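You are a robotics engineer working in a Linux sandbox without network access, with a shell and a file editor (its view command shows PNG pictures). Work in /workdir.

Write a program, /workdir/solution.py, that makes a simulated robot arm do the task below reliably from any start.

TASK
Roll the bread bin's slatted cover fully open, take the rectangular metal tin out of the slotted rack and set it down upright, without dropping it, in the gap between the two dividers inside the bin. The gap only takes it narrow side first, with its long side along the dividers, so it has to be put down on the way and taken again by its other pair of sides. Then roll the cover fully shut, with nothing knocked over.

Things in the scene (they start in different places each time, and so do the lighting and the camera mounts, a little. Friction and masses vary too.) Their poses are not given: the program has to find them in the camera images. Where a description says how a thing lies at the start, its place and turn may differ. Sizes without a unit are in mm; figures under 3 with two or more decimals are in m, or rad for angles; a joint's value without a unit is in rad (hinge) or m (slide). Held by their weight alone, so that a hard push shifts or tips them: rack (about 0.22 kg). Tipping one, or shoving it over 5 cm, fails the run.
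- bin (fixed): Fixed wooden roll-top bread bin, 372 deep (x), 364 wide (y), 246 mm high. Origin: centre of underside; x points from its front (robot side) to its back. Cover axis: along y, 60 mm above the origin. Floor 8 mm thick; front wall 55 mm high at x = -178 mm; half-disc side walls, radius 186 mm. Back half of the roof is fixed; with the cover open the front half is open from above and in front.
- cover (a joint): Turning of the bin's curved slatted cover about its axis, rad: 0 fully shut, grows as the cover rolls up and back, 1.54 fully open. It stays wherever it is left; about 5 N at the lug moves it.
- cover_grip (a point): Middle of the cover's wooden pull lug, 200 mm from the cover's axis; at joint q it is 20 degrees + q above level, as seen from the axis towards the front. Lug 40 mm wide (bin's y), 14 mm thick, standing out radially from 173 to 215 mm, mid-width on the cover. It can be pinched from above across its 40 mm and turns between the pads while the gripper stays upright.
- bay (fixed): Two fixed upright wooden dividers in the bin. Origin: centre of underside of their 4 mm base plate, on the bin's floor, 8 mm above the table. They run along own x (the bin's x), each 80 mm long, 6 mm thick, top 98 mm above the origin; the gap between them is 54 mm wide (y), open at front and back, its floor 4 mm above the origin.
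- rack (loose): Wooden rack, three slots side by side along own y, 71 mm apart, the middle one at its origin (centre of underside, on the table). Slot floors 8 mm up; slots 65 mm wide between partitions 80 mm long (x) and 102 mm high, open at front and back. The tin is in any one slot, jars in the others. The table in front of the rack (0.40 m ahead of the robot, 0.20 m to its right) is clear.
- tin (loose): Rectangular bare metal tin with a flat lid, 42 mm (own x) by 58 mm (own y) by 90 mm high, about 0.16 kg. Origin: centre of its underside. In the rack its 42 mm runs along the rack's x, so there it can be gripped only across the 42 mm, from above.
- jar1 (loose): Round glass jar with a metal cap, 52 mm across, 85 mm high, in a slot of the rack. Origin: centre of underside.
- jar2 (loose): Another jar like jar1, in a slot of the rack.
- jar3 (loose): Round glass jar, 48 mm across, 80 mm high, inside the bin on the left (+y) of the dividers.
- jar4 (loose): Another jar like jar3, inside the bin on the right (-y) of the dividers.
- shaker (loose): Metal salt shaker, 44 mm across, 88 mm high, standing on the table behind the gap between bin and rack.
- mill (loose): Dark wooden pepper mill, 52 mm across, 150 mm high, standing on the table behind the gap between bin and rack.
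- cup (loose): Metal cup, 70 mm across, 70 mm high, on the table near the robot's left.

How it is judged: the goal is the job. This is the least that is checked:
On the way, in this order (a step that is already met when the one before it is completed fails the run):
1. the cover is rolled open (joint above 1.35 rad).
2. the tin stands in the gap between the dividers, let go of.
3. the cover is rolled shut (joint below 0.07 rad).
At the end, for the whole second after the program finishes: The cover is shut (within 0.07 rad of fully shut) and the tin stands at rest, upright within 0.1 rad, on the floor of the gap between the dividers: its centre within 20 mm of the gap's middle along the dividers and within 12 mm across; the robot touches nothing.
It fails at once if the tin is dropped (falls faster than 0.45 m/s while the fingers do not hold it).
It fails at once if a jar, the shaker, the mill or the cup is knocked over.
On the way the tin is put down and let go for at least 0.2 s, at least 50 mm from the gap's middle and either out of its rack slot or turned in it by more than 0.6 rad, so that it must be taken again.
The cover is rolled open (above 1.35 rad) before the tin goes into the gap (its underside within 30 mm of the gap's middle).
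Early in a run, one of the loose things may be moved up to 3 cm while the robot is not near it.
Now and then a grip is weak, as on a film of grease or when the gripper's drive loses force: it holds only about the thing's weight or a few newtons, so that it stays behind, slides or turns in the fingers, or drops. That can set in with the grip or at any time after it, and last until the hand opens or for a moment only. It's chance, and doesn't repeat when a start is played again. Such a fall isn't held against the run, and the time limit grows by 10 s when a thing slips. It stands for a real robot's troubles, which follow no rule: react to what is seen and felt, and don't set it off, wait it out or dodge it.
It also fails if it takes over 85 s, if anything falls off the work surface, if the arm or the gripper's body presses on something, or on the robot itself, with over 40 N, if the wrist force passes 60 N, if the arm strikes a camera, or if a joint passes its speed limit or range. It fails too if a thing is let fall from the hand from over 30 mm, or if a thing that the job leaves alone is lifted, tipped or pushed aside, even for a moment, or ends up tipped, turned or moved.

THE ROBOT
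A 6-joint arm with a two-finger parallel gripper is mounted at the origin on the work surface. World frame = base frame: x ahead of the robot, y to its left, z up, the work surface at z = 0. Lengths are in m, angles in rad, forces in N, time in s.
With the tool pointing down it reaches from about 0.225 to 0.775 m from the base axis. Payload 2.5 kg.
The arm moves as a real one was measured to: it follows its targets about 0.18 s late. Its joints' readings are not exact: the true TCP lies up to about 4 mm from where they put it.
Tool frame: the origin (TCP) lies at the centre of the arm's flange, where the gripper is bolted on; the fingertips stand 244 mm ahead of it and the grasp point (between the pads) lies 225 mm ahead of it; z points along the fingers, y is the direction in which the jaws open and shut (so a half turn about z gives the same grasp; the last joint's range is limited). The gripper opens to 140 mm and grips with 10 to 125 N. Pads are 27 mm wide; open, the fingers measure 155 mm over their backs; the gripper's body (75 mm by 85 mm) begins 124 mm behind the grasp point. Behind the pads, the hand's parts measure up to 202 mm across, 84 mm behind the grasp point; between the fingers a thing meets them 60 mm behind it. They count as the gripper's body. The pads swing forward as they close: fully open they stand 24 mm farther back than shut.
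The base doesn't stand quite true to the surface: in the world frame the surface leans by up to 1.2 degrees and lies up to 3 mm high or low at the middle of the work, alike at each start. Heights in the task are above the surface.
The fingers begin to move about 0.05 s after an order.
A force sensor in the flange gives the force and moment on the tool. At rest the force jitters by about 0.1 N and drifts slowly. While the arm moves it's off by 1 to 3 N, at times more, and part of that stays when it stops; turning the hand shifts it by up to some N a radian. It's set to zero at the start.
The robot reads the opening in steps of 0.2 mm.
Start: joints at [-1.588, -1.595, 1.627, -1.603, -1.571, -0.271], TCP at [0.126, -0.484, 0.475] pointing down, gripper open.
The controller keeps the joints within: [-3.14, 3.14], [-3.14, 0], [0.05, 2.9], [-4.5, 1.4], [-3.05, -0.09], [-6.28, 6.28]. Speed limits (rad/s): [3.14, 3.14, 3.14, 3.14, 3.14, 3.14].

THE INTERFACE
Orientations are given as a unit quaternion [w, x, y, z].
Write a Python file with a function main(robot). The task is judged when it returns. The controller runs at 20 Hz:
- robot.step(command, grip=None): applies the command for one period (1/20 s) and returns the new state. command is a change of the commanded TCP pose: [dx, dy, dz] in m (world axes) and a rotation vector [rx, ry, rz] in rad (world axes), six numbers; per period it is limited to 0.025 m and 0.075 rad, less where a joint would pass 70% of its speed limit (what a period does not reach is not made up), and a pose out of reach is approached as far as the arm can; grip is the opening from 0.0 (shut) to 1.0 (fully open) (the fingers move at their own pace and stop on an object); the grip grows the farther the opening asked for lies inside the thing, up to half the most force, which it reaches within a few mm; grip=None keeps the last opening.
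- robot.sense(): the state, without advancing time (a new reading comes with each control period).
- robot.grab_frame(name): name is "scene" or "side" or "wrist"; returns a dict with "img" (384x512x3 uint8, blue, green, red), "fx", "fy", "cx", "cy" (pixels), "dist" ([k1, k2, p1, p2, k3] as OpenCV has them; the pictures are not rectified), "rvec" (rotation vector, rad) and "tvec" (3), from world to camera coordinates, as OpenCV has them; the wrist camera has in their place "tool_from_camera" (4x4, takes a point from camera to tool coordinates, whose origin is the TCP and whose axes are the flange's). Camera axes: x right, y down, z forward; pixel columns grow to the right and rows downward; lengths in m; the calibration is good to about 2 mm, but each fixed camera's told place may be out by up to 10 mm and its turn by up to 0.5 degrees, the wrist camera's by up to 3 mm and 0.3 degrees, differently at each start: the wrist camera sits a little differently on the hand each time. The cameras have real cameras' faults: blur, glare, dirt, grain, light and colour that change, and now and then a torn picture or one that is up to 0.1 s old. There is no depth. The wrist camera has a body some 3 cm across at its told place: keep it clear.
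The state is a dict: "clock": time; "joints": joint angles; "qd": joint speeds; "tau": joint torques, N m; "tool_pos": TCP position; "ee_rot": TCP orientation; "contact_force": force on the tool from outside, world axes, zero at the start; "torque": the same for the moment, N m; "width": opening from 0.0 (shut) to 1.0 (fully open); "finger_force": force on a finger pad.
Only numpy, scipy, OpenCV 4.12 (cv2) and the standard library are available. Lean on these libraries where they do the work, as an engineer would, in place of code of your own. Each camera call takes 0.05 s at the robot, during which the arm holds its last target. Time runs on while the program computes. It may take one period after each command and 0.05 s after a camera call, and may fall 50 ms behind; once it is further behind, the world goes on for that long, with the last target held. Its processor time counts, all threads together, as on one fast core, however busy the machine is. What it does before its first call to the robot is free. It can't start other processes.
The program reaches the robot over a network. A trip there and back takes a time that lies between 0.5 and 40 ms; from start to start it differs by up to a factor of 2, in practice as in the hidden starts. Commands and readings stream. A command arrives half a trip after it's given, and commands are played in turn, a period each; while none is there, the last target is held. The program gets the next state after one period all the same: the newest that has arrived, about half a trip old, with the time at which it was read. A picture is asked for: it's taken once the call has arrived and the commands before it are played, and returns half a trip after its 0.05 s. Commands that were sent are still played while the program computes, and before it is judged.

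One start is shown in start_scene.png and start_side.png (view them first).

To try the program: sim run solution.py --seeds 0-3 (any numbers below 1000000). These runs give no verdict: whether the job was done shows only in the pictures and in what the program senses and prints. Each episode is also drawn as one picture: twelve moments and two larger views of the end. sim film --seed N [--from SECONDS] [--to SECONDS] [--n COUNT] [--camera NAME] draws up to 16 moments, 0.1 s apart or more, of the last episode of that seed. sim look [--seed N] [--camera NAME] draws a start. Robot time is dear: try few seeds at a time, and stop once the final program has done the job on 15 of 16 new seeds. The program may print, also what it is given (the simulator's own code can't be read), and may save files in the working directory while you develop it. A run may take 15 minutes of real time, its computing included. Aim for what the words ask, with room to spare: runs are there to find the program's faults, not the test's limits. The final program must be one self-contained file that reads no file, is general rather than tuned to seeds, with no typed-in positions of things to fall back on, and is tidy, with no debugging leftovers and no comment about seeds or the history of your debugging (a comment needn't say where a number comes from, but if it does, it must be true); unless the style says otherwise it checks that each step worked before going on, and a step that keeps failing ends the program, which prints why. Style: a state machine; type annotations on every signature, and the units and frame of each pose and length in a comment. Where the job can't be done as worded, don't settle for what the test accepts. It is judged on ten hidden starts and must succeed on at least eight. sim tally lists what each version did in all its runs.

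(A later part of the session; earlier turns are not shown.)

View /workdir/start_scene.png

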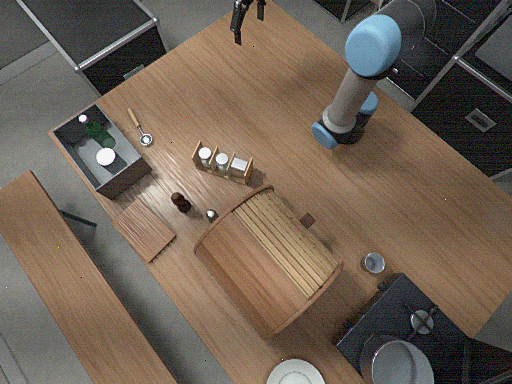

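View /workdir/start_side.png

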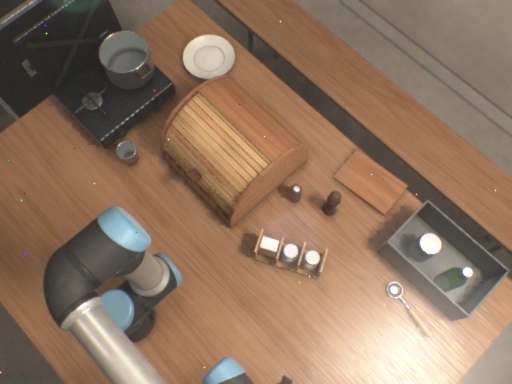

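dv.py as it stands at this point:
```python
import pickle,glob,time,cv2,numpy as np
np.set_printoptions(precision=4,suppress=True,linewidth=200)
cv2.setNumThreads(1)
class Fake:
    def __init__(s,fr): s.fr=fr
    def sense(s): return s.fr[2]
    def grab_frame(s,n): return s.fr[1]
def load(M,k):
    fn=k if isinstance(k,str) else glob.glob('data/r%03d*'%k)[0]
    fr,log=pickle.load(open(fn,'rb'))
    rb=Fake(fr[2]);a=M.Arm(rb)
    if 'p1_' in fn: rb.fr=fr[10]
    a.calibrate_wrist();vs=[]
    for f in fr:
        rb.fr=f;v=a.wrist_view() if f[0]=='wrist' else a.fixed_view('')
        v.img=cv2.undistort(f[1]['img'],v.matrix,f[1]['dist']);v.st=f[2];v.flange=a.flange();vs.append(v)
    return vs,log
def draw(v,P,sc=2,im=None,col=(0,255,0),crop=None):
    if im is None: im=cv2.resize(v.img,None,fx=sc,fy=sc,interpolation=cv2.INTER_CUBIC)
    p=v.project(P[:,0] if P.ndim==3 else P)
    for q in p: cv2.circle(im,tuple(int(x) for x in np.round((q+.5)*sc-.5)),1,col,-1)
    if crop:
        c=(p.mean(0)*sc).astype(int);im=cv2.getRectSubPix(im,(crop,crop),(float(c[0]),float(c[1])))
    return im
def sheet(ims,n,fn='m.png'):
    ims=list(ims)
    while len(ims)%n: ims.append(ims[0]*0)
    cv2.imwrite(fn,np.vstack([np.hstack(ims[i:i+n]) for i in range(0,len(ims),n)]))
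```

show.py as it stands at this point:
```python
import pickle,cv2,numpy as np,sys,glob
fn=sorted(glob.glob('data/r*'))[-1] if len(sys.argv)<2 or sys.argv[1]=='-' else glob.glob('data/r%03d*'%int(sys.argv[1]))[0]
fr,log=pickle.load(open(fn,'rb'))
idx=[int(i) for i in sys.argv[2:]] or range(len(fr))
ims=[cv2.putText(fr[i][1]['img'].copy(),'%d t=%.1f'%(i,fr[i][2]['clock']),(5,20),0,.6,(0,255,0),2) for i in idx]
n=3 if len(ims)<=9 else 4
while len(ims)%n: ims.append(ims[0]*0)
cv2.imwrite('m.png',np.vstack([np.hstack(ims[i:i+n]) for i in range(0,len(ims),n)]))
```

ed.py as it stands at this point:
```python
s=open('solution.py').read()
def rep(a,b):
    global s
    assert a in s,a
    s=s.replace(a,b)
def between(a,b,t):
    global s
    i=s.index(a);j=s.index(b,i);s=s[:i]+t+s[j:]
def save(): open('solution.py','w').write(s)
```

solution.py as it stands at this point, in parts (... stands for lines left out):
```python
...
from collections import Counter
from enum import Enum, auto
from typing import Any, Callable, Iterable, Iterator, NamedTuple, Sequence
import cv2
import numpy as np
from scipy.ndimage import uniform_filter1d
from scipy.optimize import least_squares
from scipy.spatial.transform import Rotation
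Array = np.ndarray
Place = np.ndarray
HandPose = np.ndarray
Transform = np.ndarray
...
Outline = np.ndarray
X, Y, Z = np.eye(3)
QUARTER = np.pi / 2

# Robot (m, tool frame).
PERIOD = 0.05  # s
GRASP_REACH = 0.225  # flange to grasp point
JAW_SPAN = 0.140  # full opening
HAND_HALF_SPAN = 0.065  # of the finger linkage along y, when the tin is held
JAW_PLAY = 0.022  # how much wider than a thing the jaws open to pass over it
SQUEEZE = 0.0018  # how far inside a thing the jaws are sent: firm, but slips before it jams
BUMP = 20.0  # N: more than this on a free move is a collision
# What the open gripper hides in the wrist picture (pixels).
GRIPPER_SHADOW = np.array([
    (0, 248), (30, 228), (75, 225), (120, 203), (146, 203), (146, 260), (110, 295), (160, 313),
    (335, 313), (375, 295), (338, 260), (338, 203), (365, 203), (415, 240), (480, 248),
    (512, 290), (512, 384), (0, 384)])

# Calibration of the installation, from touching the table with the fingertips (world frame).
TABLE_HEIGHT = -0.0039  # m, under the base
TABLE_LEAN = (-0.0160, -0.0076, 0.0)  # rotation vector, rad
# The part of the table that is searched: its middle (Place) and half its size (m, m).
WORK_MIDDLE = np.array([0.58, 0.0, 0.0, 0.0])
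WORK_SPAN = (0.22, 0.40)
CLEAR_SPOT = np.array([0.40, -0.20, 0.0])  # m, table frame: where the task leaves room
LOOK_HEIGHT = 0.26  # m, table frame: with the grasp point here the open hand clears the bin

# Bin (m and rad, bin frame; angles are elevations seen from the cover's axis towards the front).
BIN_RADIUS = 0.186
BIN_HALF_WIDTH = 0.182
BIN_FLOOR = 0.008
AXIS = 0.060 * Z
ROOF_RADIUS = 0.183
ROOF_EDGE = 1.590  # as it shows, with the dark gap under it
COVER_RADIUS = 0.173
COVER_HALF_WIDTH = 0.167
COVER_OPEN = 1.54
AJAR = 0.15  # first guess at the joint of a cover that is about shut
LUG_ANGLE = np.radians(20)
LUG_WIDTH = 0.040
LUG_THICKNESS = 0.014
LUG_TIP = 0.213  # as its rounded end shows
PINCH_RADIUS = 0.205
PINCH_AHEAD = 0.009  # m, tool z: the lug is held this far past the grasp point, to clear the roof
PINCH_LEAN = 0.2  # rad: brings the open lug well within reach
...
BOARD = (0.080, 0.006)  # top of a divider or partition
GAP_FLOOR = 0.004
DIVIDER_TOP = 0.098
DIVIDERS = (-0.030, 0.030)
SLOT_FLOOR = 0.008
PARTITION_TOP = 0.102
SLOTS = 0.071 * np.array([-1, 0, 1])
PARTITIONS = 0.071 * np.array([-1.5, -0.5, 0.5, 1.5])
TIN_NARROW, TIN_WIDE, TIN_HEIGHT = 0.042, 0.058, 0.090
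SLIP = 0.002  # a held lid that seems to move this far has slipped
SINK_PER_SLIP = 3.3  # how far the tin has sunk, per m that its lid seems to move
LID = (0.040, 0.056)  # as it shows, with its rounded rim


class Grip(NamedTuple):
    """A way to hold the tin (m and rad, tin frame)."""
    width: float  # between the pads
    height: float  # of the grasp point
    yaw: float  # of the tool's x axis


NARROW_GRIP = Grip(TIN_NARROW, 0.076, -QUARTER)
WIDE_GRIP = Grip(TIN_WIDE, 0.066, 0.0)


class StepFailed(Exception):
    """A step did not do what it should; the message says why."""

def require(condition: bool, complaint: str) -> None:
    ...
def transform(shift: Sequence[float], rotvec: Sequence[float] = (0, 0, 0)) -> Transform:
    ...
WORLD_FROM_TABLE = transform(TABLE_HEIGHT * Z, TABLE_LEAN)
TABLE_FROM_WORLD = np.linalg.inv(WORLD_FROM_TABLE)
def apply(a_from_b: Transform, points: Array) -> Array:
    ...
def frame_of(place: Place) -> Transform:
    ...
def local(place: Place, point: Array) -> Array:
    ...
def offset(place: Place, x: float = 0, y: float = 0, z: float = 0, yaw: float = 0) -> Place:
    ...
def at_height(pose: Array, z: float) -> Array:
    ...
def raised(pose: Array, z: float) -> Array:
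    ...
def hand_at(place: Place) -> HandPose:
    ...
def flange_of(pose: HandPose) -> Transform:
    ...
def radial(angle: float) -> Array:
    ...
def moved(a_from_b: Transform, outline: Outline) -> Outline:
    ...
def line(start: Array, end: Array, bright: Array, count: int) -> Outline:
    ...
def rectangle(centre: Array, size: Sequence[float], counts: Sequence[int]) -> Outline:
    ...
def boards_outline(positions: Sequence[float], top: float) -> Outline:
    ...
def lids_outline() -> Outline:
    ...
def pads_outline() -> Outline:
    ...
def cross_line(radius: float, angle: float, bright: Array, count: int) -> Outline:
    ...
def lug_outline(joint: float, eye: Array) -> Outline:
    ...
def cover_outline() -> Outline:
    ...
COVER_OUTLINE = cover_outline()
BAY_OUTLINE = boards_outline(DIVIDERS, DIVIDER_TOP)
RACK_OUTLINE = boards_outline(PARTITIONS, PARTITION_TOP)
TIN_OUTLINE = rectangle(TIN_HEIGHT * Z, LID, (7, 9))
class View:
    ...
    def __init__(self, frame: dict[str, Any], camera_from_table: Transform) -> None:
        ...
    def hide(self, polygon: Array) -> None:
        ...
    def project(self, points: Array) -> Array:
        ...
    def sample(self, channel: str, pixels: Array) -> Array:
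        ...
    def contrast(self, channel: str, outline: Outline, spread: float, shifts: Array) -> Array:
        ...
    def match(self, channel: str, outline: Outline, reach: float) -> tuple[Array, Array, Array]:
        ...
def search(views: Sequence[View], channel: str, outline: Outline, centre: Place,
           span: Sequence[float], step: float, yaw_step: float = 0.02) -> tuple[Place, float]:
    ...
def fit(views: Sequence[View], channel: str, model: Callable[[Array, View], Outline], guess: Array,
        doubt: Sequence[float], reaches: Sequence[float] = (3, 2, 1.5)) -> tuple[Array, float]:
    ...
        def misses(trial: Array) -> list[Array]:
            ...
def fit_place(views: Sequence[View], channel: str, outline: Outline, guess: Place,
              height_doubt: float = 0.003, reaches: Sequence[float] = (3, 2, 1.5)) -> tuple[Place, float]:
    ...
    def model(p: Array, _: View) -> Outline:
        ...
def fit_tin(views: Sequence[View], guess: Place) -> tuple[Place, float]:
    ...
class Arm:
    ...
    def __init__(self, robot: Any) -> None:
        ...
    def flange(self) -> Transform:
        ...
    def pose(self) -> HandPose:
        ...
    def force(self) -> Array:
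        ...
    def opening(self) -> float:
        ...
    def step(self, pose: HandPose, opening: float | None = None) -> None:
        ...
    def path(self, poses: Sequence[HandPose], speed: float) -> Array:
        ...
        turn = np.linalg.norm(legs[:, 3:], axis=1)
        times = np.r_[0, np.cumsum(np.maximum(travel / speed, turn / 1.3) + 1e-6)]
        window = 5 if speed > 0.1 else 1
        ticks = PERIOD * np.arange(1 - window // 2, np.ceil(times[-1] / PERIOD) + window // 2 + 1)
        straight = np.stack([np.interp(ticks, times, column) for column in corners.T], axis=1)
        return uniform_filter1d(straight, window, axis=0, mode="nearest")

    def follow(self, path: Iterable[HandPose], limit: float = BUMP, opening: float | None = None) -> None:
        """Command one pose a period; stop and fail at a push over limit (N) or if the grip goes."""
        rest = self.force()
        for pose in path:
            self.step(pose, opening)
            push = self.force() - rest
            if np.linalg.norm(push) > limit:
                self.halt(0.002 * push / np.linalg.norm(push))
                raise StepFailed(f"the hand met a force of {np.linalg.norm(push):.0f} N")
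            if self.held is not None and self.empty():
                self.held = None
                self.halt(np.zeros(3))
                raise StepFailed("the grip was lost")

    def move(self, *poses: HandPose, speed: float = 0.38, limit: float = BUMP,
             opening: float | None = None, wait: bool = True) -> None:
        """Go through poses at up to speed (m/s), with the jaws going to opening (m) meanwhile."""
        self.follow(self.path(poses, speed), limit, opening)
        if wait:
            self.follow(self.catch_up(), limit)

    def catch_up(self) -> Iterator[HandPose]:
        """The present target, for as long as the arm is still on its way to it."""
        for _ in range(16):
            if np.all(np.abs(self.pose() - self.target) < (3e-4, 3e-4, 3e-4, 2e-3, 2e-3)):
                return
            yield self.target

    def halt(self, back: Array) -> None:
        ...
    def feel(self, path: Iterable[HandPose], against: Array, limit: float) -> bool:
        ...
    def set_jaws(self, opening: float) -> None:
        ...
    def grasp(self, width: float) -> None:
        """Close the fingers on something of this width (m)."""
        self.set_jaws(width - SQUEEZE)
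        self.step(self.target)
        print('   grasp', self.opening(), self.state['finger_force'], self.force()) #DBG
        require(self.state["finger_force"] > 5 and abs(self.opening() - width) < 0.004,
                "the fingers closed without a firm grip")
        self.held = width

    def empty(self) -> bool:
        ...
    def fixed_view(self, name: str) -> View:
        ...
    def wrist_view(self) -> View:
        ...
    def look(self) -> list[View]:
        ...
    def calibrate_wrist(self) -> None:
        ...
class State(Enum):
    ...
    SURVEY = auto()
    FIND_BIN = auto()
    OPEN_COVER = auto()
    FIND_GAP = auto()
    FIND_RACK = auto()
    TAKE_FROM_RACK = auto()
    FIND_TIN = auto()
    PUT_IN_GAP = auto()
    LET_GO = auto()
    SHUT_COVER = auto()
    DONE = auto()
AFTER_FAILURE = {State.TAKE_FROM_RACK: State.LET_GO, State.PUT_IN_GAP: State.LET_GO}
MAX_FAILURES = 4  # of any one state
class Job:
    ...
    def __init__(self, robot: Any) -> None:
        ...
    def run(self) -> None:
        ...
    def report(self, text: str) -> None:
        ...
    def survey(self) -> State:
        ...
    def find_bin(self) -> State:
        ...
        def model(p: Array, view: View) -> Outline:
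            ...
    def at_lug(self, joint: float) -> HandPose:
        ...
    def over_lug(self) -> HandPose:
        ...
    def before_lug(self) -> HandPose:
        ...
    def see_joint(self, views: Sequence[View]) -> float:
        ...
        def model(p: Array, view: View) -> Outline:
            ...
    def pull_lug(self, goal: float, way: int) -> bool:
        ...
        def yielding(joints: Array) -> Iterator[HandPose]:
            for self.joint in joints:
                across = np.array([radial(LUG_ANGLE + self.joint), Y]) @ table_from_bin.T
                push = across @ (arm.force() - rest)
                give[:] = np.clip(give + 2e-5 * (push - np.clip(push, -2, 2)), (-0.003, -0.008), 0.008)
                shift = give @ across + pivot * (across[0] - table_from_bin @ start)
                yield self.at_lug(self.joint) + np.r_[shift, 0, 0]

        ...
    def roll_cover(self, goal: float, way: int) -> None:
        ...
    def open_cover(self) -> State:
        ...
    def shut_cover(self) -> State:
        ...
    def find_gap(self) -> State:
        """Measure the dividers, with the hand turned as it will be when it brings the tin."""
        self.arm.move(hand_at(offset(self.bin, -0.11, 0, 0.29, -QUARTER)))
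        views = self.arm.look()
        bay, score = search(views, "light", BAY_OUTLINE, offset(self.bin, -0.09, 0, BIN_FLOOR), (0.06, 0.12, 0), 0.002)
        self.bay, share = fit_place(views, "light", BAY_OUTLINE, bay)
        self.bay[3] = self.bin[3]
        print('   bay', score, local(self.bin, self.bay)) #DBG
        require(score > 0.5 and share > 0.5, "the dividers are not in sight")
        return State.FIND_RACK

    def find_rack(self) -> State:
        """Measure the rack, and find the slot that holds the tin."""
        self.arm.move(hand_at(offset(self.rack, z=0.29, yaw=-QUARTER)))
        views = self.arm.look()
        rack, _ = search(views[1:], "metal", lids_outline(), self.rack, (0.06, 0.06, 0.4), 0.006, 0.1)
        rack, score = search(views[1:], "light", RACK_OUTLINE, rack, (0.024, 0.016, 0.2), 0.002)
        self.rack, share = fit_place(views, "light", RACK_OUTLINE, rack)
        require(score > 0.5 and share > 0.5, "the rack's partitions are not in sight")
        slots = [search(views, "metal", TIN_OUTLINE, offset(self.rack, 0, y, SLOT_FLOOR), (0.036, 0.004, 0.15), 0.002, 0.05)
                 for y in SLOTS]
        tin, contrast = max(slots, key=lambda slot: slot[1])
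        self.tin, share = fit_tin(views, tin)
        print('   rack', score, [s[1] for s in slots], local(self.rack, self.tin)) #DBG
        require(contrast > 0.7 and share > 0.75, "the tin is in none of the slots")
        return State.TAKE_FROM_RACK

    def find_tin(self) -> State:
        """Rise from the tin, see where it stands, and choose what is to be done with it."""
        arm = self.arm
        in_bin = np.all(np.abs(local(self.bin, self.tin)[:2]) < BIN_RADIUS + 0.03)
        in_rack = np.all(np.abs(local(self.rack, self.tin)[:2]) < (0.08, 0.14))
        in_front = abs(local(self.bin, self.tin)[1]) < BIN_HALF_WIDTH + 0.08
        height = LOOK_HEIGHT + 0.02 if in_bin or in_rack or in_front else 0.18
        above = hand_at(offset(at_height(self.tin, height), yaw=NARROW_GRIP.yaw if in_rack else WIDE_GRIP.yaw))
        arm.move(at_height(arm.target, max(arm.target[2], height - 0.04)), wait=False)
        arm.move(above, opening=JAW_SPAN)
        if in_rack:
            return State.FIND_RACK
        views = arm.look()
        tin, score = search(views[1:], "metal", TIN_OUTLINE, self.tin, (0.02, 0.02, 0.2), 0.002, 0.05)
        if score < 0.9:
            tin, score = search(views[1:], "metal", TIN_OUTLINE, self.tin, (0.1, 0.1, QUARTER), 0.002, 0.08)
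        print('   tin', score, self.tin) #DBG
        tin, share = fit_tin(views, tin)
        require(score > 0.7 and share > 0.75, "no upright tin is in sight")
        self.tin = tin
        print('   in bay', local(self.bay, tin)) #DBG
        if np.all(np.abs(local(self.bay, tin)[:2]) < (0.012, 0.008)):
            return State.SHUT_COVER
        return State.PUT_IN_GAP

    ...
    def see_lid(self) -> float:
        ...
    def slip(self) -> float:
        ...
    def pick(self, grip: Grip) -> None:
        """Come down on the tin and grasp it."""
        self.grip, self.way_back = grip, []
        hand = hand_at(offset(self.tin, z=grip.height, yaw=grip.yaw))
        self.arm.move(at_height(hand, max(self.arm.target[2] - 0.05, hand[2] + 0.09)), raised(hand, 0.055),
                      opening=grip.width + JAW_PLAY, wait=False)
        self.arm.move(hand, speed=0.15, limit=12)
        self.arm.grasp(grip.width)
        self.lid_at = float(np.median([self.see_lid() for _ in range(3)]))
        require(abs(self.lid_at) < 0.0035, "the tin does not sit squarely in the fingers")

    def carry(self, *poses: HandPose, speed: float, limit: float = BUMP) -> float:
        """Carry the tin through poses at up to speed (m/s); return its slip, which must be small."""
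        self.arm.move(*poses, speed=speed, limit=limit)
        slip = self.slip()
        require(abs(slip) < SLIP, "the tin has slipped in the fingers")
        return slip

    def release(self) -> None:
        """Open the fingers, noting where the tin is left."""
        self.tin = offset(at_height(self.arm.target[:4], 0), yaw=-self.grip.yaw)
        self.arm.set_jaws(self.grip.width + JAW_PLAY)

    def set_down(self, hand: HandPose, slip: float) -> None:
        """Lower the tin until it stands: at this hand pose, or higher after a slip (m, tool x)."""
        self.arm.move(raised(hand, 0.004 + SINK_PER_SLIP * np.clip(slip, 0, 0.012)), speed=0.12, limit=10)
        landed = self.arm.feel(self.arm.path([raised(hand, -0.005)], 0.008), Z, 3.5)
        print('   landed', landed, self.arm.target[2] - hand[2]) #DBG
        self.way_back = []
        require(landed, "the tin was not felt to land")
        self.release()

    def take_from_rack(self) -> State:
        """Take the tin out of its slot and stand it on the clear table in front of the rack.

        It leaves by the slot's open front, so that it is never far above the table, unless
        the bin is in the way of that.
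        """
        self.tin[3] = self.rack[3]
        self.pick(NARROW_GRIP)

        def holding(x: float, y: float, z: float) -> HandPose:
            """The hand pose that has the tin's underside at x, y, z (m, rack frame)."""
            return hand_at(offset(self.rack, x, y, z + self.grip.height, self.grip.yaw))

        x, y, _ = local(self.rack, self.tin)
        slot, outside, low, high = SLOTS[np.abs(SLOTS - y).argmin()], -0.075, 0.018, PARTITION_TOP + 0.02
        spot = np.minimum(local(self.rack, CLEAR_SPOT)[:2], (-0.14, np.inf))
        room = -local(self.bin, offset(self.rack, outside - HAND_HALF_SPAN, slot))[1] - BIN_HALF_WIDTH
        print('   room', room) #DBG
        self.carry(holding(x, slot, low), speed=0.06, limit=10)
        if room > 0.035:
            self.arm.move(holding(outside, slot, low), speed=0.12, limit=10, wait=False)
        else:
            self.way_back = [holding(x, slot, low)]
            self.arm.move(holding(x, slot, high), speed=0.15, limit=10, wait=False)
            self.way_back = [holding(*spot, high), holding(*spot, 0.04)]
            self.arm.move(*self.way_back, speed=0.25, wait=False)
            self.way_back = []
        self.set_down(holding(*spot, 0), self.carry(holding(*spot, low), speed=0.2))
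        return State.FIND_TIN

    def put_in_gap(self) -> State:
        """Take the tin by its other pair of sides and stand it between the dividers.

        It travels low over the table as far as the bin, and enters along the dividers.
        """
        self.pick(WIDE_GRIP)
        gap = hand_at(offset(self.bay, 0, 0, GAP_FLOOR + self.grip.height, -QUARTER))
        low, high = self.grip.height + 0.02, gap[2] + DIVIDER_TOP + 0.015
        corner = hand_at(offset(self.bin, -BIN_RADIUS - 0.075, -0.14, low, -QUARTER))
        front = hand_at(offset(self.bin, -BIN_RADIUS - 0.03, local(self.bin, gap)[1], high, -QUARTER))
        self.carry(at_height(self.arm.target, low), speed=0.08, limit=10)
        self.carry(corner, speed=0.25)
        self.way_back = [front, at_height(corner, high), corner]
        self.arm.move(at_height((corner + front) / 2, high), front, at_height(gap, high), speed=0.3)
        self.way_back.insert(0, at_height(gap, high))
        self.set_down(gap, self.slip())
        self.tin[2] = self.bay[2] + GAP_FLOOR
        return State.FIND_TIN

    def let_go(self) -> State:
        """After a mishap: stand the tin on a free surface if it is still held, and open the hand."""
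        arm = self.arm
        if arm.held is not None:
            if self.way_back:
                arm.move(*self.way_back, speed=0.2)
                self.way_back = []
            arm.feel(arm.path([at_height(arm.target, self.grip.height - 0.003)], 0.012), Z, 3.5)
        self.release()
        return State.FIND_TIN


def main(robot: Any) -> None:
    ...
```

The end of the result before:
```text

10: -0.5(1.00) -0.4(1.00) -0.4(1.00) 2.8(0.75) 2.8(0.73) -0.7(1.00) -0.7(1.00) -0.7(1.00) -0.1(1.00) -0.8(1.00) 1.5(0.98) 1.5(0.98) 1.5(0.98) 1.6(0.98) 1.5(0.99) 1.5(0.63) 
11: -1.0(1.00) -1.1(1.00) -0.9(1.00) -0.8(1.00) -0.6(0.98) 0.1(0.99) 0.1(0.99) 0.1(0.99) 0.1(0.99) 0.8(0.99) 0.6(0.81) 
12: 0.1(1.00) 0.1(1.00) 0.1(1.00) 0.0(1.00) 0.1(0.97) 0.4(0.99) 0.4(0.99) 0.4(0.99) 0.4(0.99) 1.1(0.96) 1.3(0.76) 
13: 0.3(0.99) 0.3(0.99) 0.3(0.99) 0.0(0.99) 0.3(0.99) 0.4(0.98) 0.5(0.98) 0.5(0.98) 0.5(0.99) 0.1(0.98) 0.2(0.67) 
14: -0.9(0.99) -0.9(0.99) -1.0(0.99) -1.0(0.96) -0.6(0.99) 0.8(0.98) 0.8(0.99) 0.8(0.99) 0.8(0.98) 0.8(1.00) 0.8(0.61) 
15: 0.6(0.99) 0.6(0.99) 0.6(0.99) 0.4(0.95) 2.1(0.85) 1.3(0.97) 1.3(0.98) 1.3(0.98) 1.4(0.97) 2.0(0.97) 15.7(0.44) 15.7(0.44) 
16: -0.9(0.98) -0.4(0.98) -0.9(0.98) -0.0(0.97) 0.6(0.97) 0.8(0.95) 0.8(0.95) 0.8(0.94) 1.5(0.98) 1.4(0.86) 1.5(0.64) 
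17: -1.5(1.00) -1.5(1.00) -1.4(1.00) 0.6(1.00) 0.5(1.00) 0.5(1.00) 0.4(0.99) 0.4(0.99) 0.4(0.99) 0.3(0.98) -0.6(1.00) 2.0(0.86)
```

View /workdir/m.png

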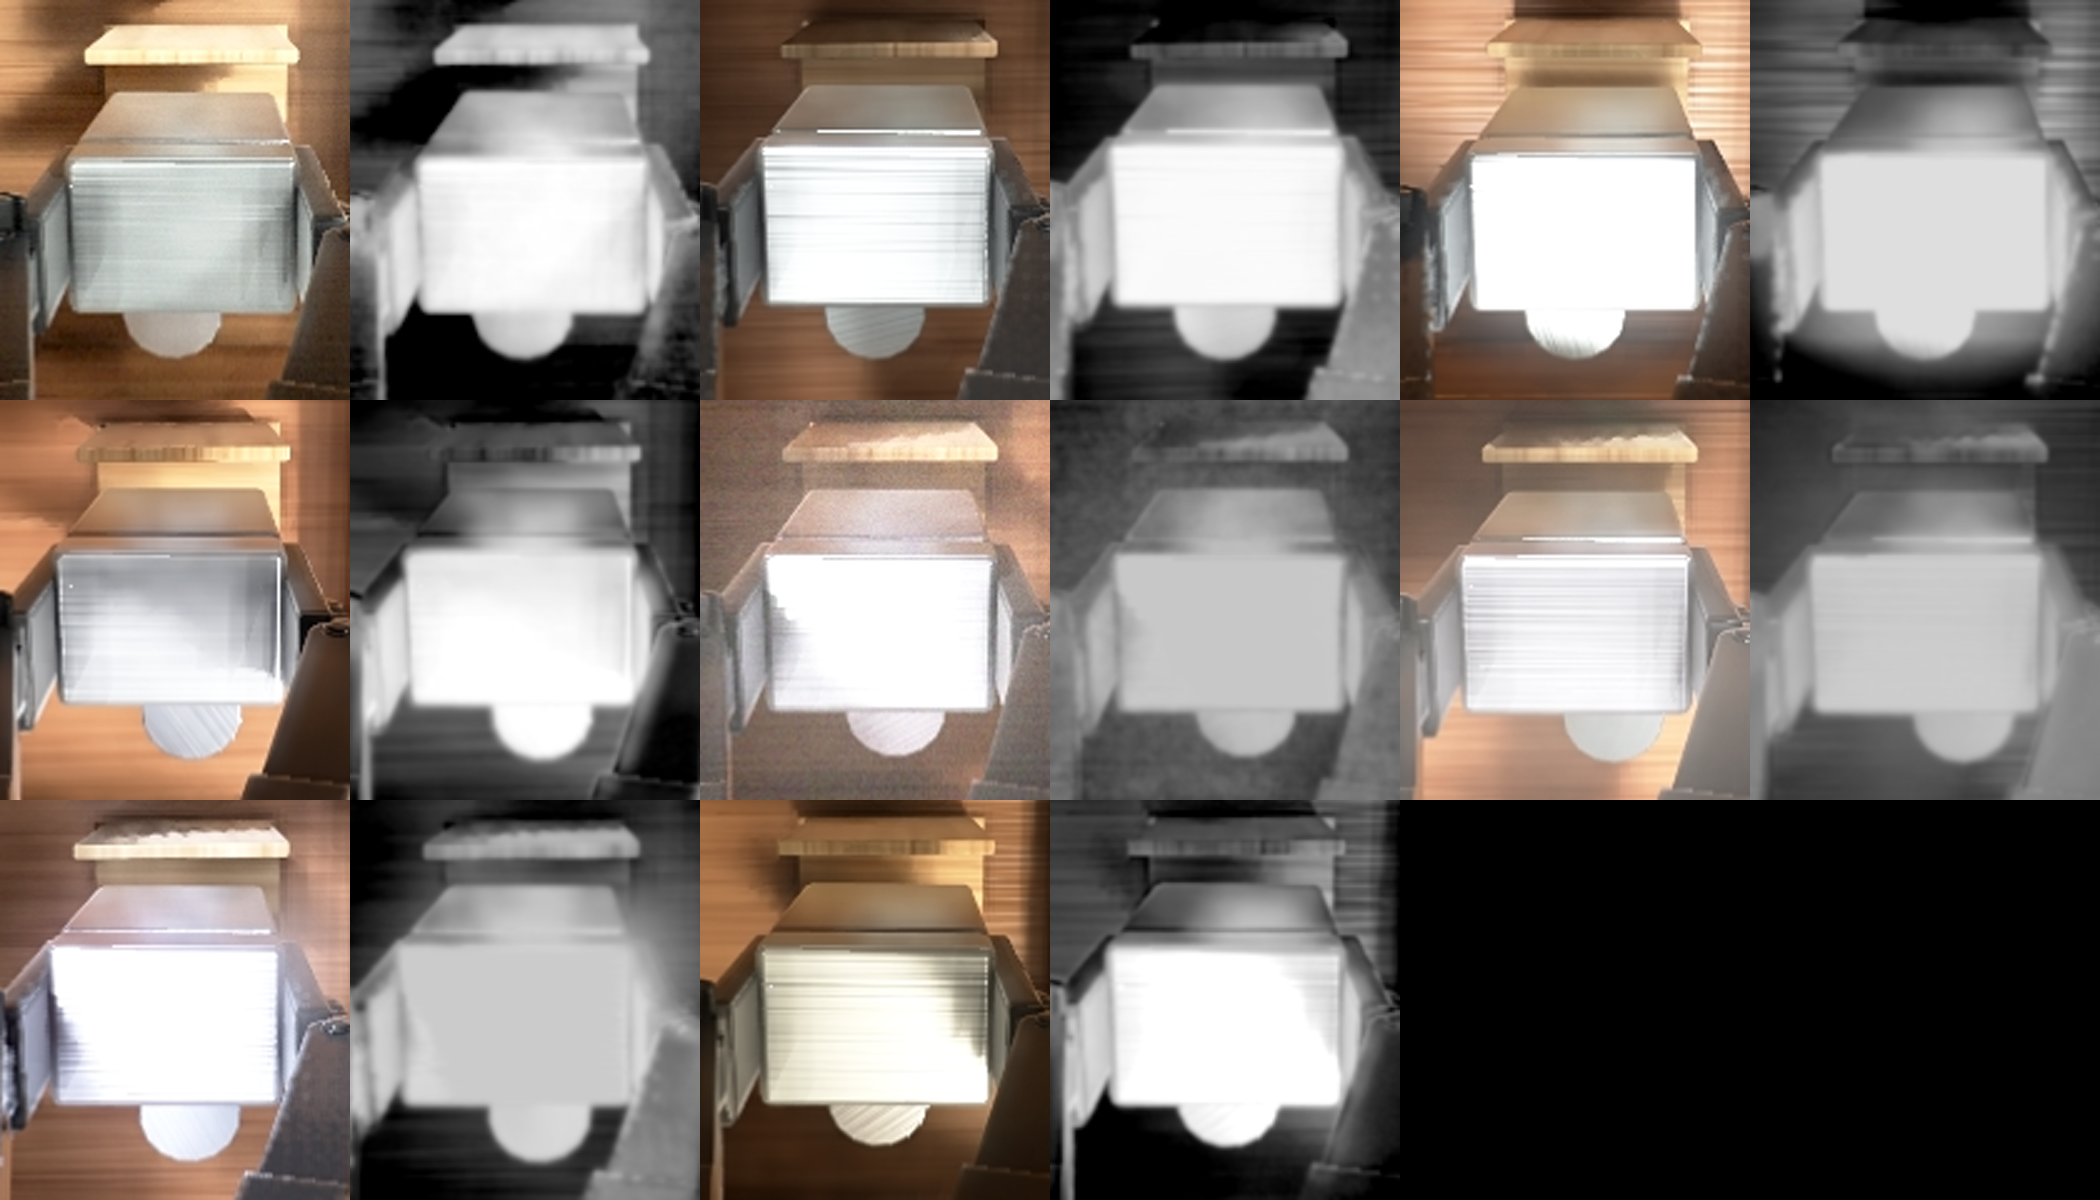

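```bash
cd /workdir; cat > t22.py <<'E'
import solution as M
from solution import *
from dv import *
import io,contextlib
def q(f,*a,**k):
    with contextlib.redirect_stdout(io.StringIO()): return f(*a,**k)
ims=[]
for k in [8]+list(range(10,22)):
    vs,log=q(load,M,k)
    I=[i for i,v in enumerate(vs) if v.st['finger_force']>3 and v.st['width']*140>40.5]
    a=Arm.__new__(Arm);a.target=np.zeros(5);a.state=vs[I[0]].st;tin=offset(at_height(a.pose()[:4],0),yaw=QUARTER)
    v=vs[I[0]-1];xs=np.arange(.2,-.06,-.001);ys=np.arange(.15,-.15,-.001)
    P=np.stack(np.meshgrid(xs,ys,[.145],indexing='ij'),-1)[:,:,0]
    im=cv2.remap(v.img,v.project(apply(frame_of(tin),P)).astype(np.float32),None,1)
    cv2.rectangle(im,(150-15,200-70),(150+15,259),(0,255,0),1);ims.append(im)
    o=''
    for i in I:
        v=vs[i];g=NARROW_GRIP if v.st['width']<.35 else WIDE_GRIP
        a.state=v.st;hand=offset(a.pose()[:4],z=-g.height)
        lid=moved(transform((0,0,0),-g.yaw*Z),rectangle(.09*Z,(.040,.056),(12,14)));lid=lid[lid[:,2,0]>.5]
        p,sc=search([v],'metal',lid,hand,(.016,0,0),.002)
        d,sh=fit([v],'metal',lambda d,_:moved(frame_of(offset(p,d[0])),lid),np.zeros(1),[.004],(4,2.5));o+=' %4.1f(%.1f)'%((local(hand,p)[0]+d[0])*1e3,sc)
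    print(k,o)
sheet(ims,5)
E
python3 t22.py
```

View /workdir/m.png

```text
8  -2.7(1.0) -2.7(1.0) -2.7(1.0) -3.0(1.0) -2.7(1.0)  1.1(1.0)  1.1(1.0)  1.1(1.0)  1.0(1.0)  1.6(1.0) -9.0(0.7)
10   1.7(1.0)  1.7(1.0)  1.7(1.0)  1.7(1.0)  1.9(1.0)  1.3(1.0)  1.3(1.0)  1.3(1.0)  1.4(1.0)  0.7(1.0)  0.4(0.7)
11   0.6(1.0)  0.6(1.0)  0.6(1.0)  0.1(1.0)  0.8(1.0)  1.4(1.0)  1.4(1.0)  1.4(1.0)  1.5(0.9)  1.4(1.0)  1.0(0.8)
12  -0.2(1.0) -0.3(1.0) -0.2(1.0) -0.4(1.0)  0.2(1.0)  1.0(1.0)  1.0(1.0)  1.0(1.0)  1.0(1.0)  2.3(1.0)  3.0(0.7)
13   0.2(1.0)  0.2(1.0)  0.2(1.0) -0.4(1.0)  0.3(1.0)  1.3(1.0)  1.2(0.9)  1.3(1.0)  1.3(1.0)  1.1(1.0)  1.2(0.6)
14  -0.9(1.0) -1.1(1.0) -0.8(1.0) -0.7(1.0) -0.2(1.0)  1.0(1.0)  1.0(1.0)  1.0(1.0)  1.1(1.0)  1.0(1.0)  0.5(0.8)
15   0.2(1.0)  0.2(1.0)  0.2(1.0)  0.0(1.0)  0.1(1.0)  1.2(1.0)  1.2(1.0)  1.2(1.0)  1.1(1.0)  1.0(1.0)  1.4(0.9)
16   1.1(1.0)  1.1(1.0)  1.1(1.0)  0.7(1.0)  1.2(1.0)  0.7(1.0)  0.7(1.0)  0.7(1.0)  0.7(1.0)  0.2(1.0) -10.3(0.9)
17   0.4(1.0)  0.4(1.0)  0.4(1.0)  4.7(1.0)  4.7(1.0)  0.2(1.0)  0.2(1.0)  0.3(1.0) -0.3(1.0) -0.3(1.0)  1.4(1.0)  1.4(1.0)  1.4(1.0)  1.5(1.0)  1.4(1.0) -10.9(0.6)
18   0.1(1.0)  0.0(1.0)  0.1(1.0) -0.0(1.0)  0.5(1.0)  0.9(1.0)  1.0(1.0)  1.0(1.0)  1.0(1.0)  1.0(1.0)  1.1(0.6)
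19  -0.2(1.0) -0.0(1.0) -0.2(1.0)  0.3(1.0)  1.0(1.0)  1.6(1.0)  1.6(1.0)  1.6(1.0)  1.4(1.0)  1.2(1.0)  1.4(0.7)
20   0.8(1.0)  0.8(1.0)  0.8(1.0)  0.4(1.0)  0.6(1.0)  2.2(1.0)  2.2(1.0)  2.1(1.0)  2.2(1.0)  2.0(1.0) -12.4(0.5) -12.4(0.5)
21  -0.6(1.0) -0.6(1.0) -0.7(1.0) -0.4(1.0) -0.4(1.0) -0.3(1.0)  0.6(1.0)  0.6(1.0)  0.6(1.0)  0.5(1.0)  0.5(1.0)  0.5(0.9)
```

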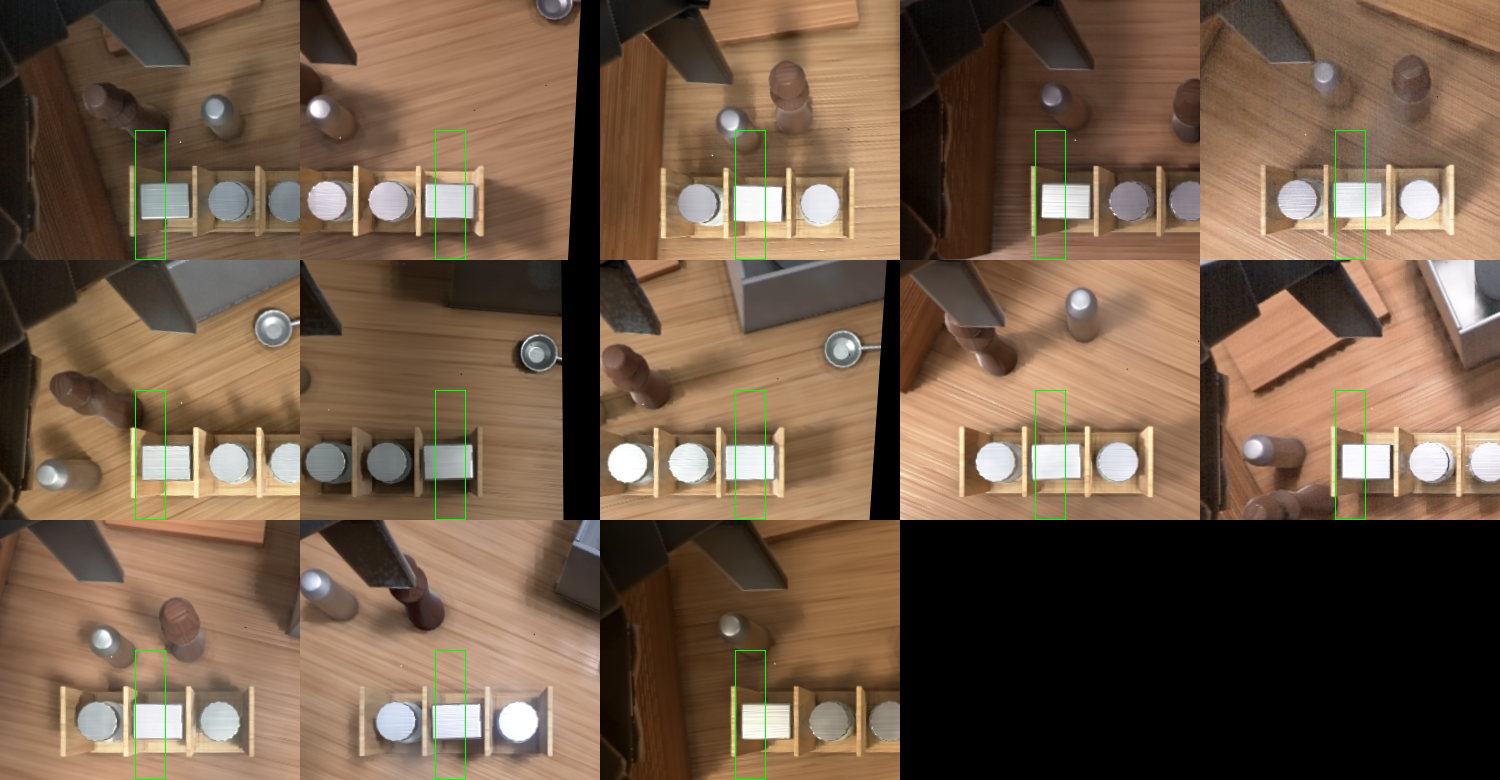

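```bash
cd /workdir; python3 show.py 18 0 1 12 13 17 19
```

View /workdir/m.png

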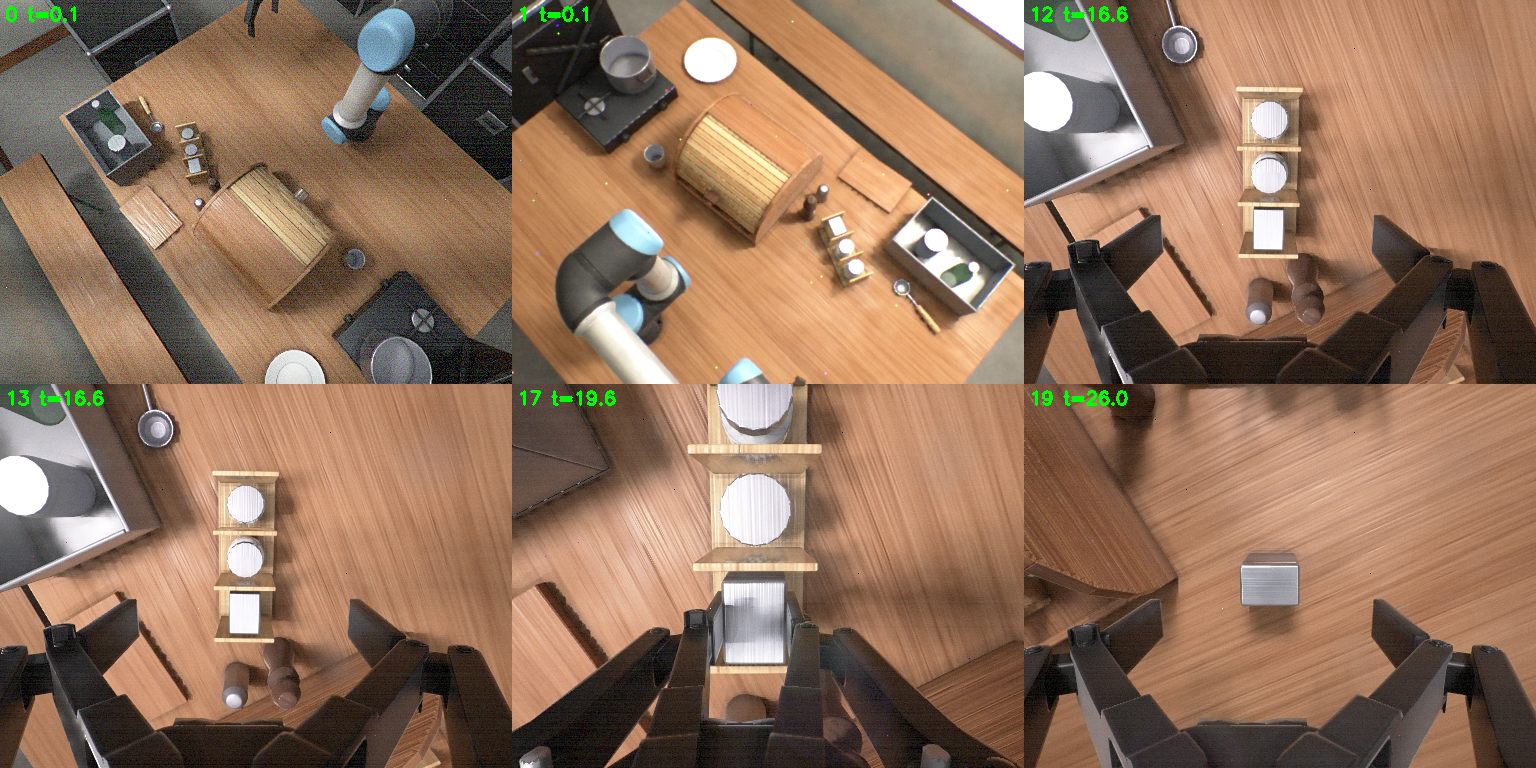

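```bash
cd /workdir; python3 - <<'E'
from ed import *
rep("JAW_PLAY = 0.022","JAW_PLAY = 0.018")
rep("NARROW_GRIP = Grip(TIN_NARROW, 0.076, -QUARTER)","NARROW_GRIP = Grip(TIN_NARROW, 0.085, -QUARTER)  # high, so that the linkage stays above the mill")
rep("BUMP = 20.0  # N: more than this on a free move is a collision\n","BUMP = 20.0  # N: more than this on a free move is a collision\nFIRM = 12.0  # N on a pad: less than this is a weak grip\n")
between("SLIP = 0.002","LID = (","SLIP = 0.0025  # a held lid whose edge seems to move this far has slipped\nSINK_PER_SLIP = 2.5  # how far the tin has sunk, per m that this edge seems to move\n")
between("    def follow(","    def catch_up(",'''    def follow(self, path: Iterable[HandPose], limit: float = BUMP, opening: float | None = None,
               firm: bool = False) -> None:
        """Command one pose a period, with the jaws going to opening (m) if that is given.

        Stops and fails at a push of over limit (N), when a held thing is lost and, if firm
        is set, as soon as the grip weakens.
        """
        rest = self.force()
        for pose in path:
            self.step(pose, opening)
            push = self.force() - rest
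            if np.linalg.norm(push) > limit:
                self.halt(0.002 * push / np.linalg.norm(push))
                raise StepFailed(f"the hand met a force of {np.linalg.norm(push):.0f} N")
            if self.held is not None and self.empty():
                self.held = None
                self.halt(np.zeros(3))
                raise StepFailed("the grip was lost")
            if firm and self.state["finger_force"] < FIRM:
                self.halt(np.zeros(3))
                raise StepFailed("the grip has gone weak")

    def move(self, *poses: HandPose, speed: float = 0.38, limit: float = BUMP, opening: float | None = None,
             firm: bool = False, wait: bool = True) -> None:
        """Follow a path through poses at up to speed (m/s); wait for the arm unless told not to."""
        self.follow(self.path(poses, speed), limit, opening, firm)
        if wait:
            self.follow(self.catch_up(), limit, opening, firm)

''')
rep('self.state["finger_force"] > 5 and','self.state["finger_force"] > FIRM and')
rep('''            for self.joint in joints:
                across = np.array([radial(LUG_ANGLE + self.joint), Y]) @ table_from_bin.T''','''            for joint in joints:
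                self.joint = joint
                across = np.array([radial(LUG_ANGLE + joint), Y]) @ table_from_bin.T''')
rep("yield self.at_lug(self.joint) + np.r_[shift","yield self.at_lug(joint) + np.r_[shift")
between("    def find_tin(","    def pick(",'''    def in_bin(self, place: Array, margin: float = 0) -> bool:
        """Whether a place (table frame) is over the bin, or within margin (m) of that."""
        return bool(np.all(np.abs(local(self.bin, place)[:2]) < BIN_RADIUS + margin))

    def standing(self, place: Place) -> Place:
        """A place moved onto the surface under it: the gap's floor, the bin's floor or the table."""
        in_gap = np.all(np.abs(local(self.bay, place)[:2]) < (BOARD[0] / 2, DIVIDERS[1]))
        return at_height(place, BIN_FLOOR * self.in_bin(place) + GAP_FLOOR * in_gap)

    def find_tin(self) -> State:
        """Rise from the tin, see where it stands, and choose what is to be done with it."""
        arm = self.arm
        height = LOOK_HEIGHT if self.in_bin(self.tin, 0.1) else 0.18
        if np.all(np.abs(local(self.rack, self.tin)[:2]) < (0.05, PARTITIONS[-1])):
            arm.move(at_height(arm.target, LOOK_HEIGHT), wait=False)
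            return State.FIND_RACK
        arm.move(at_height(arm.target, height), wait=False)
        arm.move(hand_at(at_height(self.tin, height)), opening=JAW_SPAN)
        views = arm.look()
        tin = self.standing(self.tin)
        for span, yaw_step in (((0.02, 0.02, 0.2), 0.05), ((0.1, 0.1, QUARTER), 0.08)):  # close by, then all round
            found, score = search(views[1:], "metal", TIN_OUTLINE, tin, span, 0.002, yaw_step)
            found, share = fit_tin(views, self.standing(found))
            print('   tin', score, tin, found, local(self.bay, found)) #DBG
            if score > 0.7 and share > 0.75:
                self.tin = found
                in_place = np.all(np.abs(local(self.bay, found)[:2]) < (0.012, 0.008))
                return State.SHUT_COVER if in_place else State.PUT_IN_GAP
        raise StepFailed("no upright tin is in sight")

    # --- handling the tin

    def see_lid(self) -> float:
        """How far the held lid's far edge seems out of place (m, tool x); infinite if it is not seen.

        The camera sees that edge at a slant, so it moves whether the tin turns or sinks.
        """
        views = [self.arm.wrist_view()]
        hand = offset(self.arm.pose()[:4], z=-self.grip.height)
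        lid = moved(transform((0, 0, 0), -self.grip.yaw * Z), rectangle(TIN_HEIGHT * Z, LID, (12, 14)))
        edge = lid[lid[:, 2] @ X > 0.5]
        seen, score = search(views, "metal", edge, offset(hand, 0.006), (0.01, 0, 0), 0.002)
        shift, _ = fit(views, "metal", lambda p, _: moved(frame_of(offset(hand, p[0])), edge),
                       local(hand, seen)[:1], [0.004], (4, 2.5))
        print('   lid', shift, score) #DBG
        return float(shift[0]) if score > 0.3 else np.inf

    def slip(self) -> float:
        """How far the lid seems to have moved (m, tool x); a second picture must confirm a slip."""
        shift = self.see_lid() - self.lid_at
        return shift if abs(shift) < SLIP else min(shift, self.see_lid() - self.lid_at, key=abs)

''')
rep("abs(self.lid_at) < 0.0035","abs(self.lid_at) < 0.0045")
rep("self.arm.move(*poses, speed=speed, limit=limit)","self.arm.move(*poses, speed=speed, limit=limit, firm=True)")
rep("np.clip(slip, 0, 0.012)","np.clip(slip, 0, 0.014)")
rep("self.tin = offset(at_height(self.arm.target[:4], 0), yaw=-self.grip.yaw)","self.tin = offset(self.arm.target[:4], z=-self.grip.height, yaw=-self.grip.yaw)")
rep("LOOK_HEIGHT = 0.26","LOOK_HEIGHT = 0.29")
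rep("-0.11, 0, 0.29, -QUARTER","-0.11, 0, LOOK_HEIGHT, -QUARTER")
rep("hand_at(offset(self.rack, z=0.29, yaw=-QUARTER)))","hand_at(offset(self.rack, z=LOOK_HEIGHT, yaw=-QUARTER)), opening=JAW_SPAN)")
rep("-0.075, 0.018, PARTITION_TOP + 0.02","-0.09, 0.017, PARTITION_TOP + 0.02")
rep("room > 0.035","room > 0.045")
between("    def put_in_gap(","    def let_go(",'''    def put_in_gap(self) -> State:
        """Take the tin by its other pair of sides and stand it between the dividers.

        It travels low over the table as far as the bin, and enters along the dividers.
        """
        self.pick(WIDE_GRIP)
        gap = hand_at(offset(self.bay, z=GAP_FLOOR + self.grip.height, yaw=-QUARTER))
        low, high = self.arm.target[2] + 0.02, gap[2] + DIVIDER_TOP + 0.015
        self.carry(at_height(self.arm.target, low), speed=0.08, limit=10)
        if self.in_bin(self.tin):
            way_in = [self.arm.target, at_height(self.arm.target, high)]
        else:
            corners = ([offset(self.bin, -BIN_RADIUS, -BIN_HALF_WIDTH)]
                       + [offset(self.rack, -BOARD[0] / 2, y) for y in PARTITIONS[[0, -1]]])
            lane = min(self.tin[0], *(corner[0] - 0.075 for corner in corners))  # m, table x: clear of both
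            foot = np.r_[lane, offset(self.bin, -BIN_RADIUS, -0.14)[1], low, gap[3:]]
            self.carry(np.r_[lane, self.arm.target[1:]], foot, speed=0.25)
            front = hand_at(offset(self.bin, -BIN_RADIUS - 0.03, local(self.bin, gap)[1], high, -QUARTER))
            way_in = [foot, at_height(0.65 * foot + 0.35 * front, high), front]
        self.way_back = way_in[::-1]
        self.arm.move(*way_in, at_height(gap, high), speed=0.3)
        self.way_back.insert(0, at_height(gap, high))
        self.set_down(gap, self.slip())
        return State.FIND_TIN

''')
save()
E
cat > inj.py <<'E'

# ---- development fault injection (first time only, per run)
_take=Job.take_from_rack; _pull=Job.pull_lug
def _inject(job):
    rb=job.arm.robot; st=rb.step; mode={'n':0}
    n=[0]; done=set()
    def step(c,g=None):
        a=job.arm; s=a.state
        z=a.pose()
        if a.held==LUG_WIDTH and 'o' not in done and 0.7<job.joint<0.9: done.add('o'); mode.update(n=12,w=.046)
        if a.held==LUG_WIDTH and 'g' in done and 's' not in done and 0.3<job.joint<0.45: done.add('s'); mode.update(n=12,w=.046)
        if a.held==TIN_WIDE and 'g' not in done and z[1]>-0.1: done.add('g'); mode.update(n=14,w=None)
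        r=st(c,g if mode['n']<=0 or mode['w'] is None or g is not None else mode['w']/JAW_SPAN)
        if mode['n']>0:
            mode['n']-=1; r=dict(r)
            if g is not None: mode['n']=0
            elif mode['w'] is None: r['finger_force']=5.0
            elif r['finger_force']<1: r['width']=.0382/JAW_SPAN
        return r
    rb.step=step
_run=Job.run
def run(self): _inject(self); _run(self)
Job.run=run
E
cat solution.py inj.py rec.py | sed 's/room > 0.045/room > 0.1/' > dev.py; sim run dev.py --seeds 1 > out.txt; grep -v -E "^ +(fit)" out.txt | cut -c1-150
```

```text
seed 1: ran (58.93 s, 0.53 s of it while the program computed)
  peaks (forces smoothed over 0.04 s; joint_speed as a share of its limit): {'wrist_N': 16.42, 'joint_speed': 0.53}
  printed:
      0.0 s  SURVEY
       mount [-2.9922  1.8019 -1.1368 -0.0361 -1.0546 -4.1682] 1.0
        [0.676 0.12  0.    0.1  ] 0.9426566362380981 [ 0.588 -0.248  0.    -0.2  ] 0.8425637483596802
      0.0 s  FIND_BIN
        [ 0.6777  0.123  -0.0002  0.1166] 0.9519405364990234
       joint 0.13999999999999987 [0.1322] [0.9198 0.7788] 0.6590909090909091
        [0.6775 0.1231 0.0003 0.1141 0.1301] 0.875
      5.0 s  OPEN_COVER
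       grasp 0.039 21.93177580833435 [-2.025  10.3297  3.8457]
       joint 0.6332111301492487 [0.627] [0.8955 0.8702] 0.6818181818181818
      9.4 s  OPEN_COVER failed: the grip was lost
      9.4 s  OPEN_COVER
       grasp 0.039 21.126059889793396 [-0.6562  8.3614  3.682 ]
       stop True 1.5453999999999997 [ 0.0003 -0.    ]
       joint 1.5444 [1.5361] [ 0.8536 -0.2779] 0.7954545454545454
     15.5 s  FIND_GAP
       bay 0.9489361643791199 [-0.0909 -0.0051  0.008 ]
     17.4 s  FIND_RACK
       rack 0.9299748539924622 [0.5410608053207397, 0.6356332302093506, 0.9877954721450806] [0.0002 0.07   0.008 ]
     19.2 s  TAKE_FROM_RACK
       grasp 0.041145 25.541711635887623 [-2.2457 -0.7227  3.1257]
       lid [-0.0004] 0.9958639740943909
       lid [-0.0005] 0.9961814284324646
       lid [-0.0005] 0.9959897994995117
       room 0.05581783966564771
       lid [-0.0008] 0.9981529712677002
       lid [-0.0005] 0.9959502816200256
       landed True 0.0003062581296086747
     26.4 s  FIND_TIN
       tin 0.995320200920105 [ 0.3999 -0.1999  0.     -0.2171] [ 0.4002 -0.1993  0.     -0.1826] [-0.2212 -0.2837 -0.008 ]
     28.9 s  PUT_IN_GAP
       grasp 0.05733 30.186094790697098 [2.6332 7.0913 4.0891]
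       lid [0.0007] 0.9971567988395691
       lid [0.0007] 0.9971542954444885
       lid [0.0007] 0.9971235990524292
       lid [0.0008] 0.9954594969749451
     32.5 s  PUT_IN_GAP failed: the grip has gone weak
     32.5 s  LET_GO
     34.6 s  FIND_TIN
       tin 0.9810110330581665 [ 0.4004 -0.0875  0.     -1.0592] [ 0.4006 -0.0882  0.     -1.0604] [-0.2081 -0.1733 -0.008 ]
     35.7 s  PUT_IN_GAP
       grasp 0.05733 30.40801875293255 [0.9902 1.3988 4.3941]
       lid [0.001] 0.9902240633964539
       lid [0.001] 0.9895578026771545
       lid [0.001] 0.9898093342781067
       lid [0.0011] 0.9896297454833984
       lid [0.001] 0.9878641963005066
       lid [0.0002] 0.6544767618179321
       landed True 0.0007186850421027069
     43.4 s  FIND_TIN
       tin 0.94986891746521 [ 0.5876  0.1077  0.012  -1.4567] [ 0.5885  0.1077  0.012  -1.4482] [ 0.0008 -0.0001  0.004 ]
     44.8 s  SHUT_COVER
       grasp 0.039 20.890504717826843 [-0.5901  4.2251  3.4799]
       joint 0.5128532727147256 [0.5211] [0.9241 0.8671] 0.5681818181818182
     51.3 s  SHUT_COVER failed: the grip was lost
     51.3 s  SHUT_COVER
       grasp 0.039 21.230237782001495 [-1.8478  9.0321  5.2149]
       stop True -0.009800000000000026 [0.0012 0.0005]
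       joint -0.04000000000000002 [-0.0245] [0.8399 0.6859] 0.7272727272727273
     57.6 s  done: the tin stands in the gap and the cover is shut
    data/r022_383501.pkl
seed 1 drawn, picture: /workdir/pics/film_25_1.png
1 run
```

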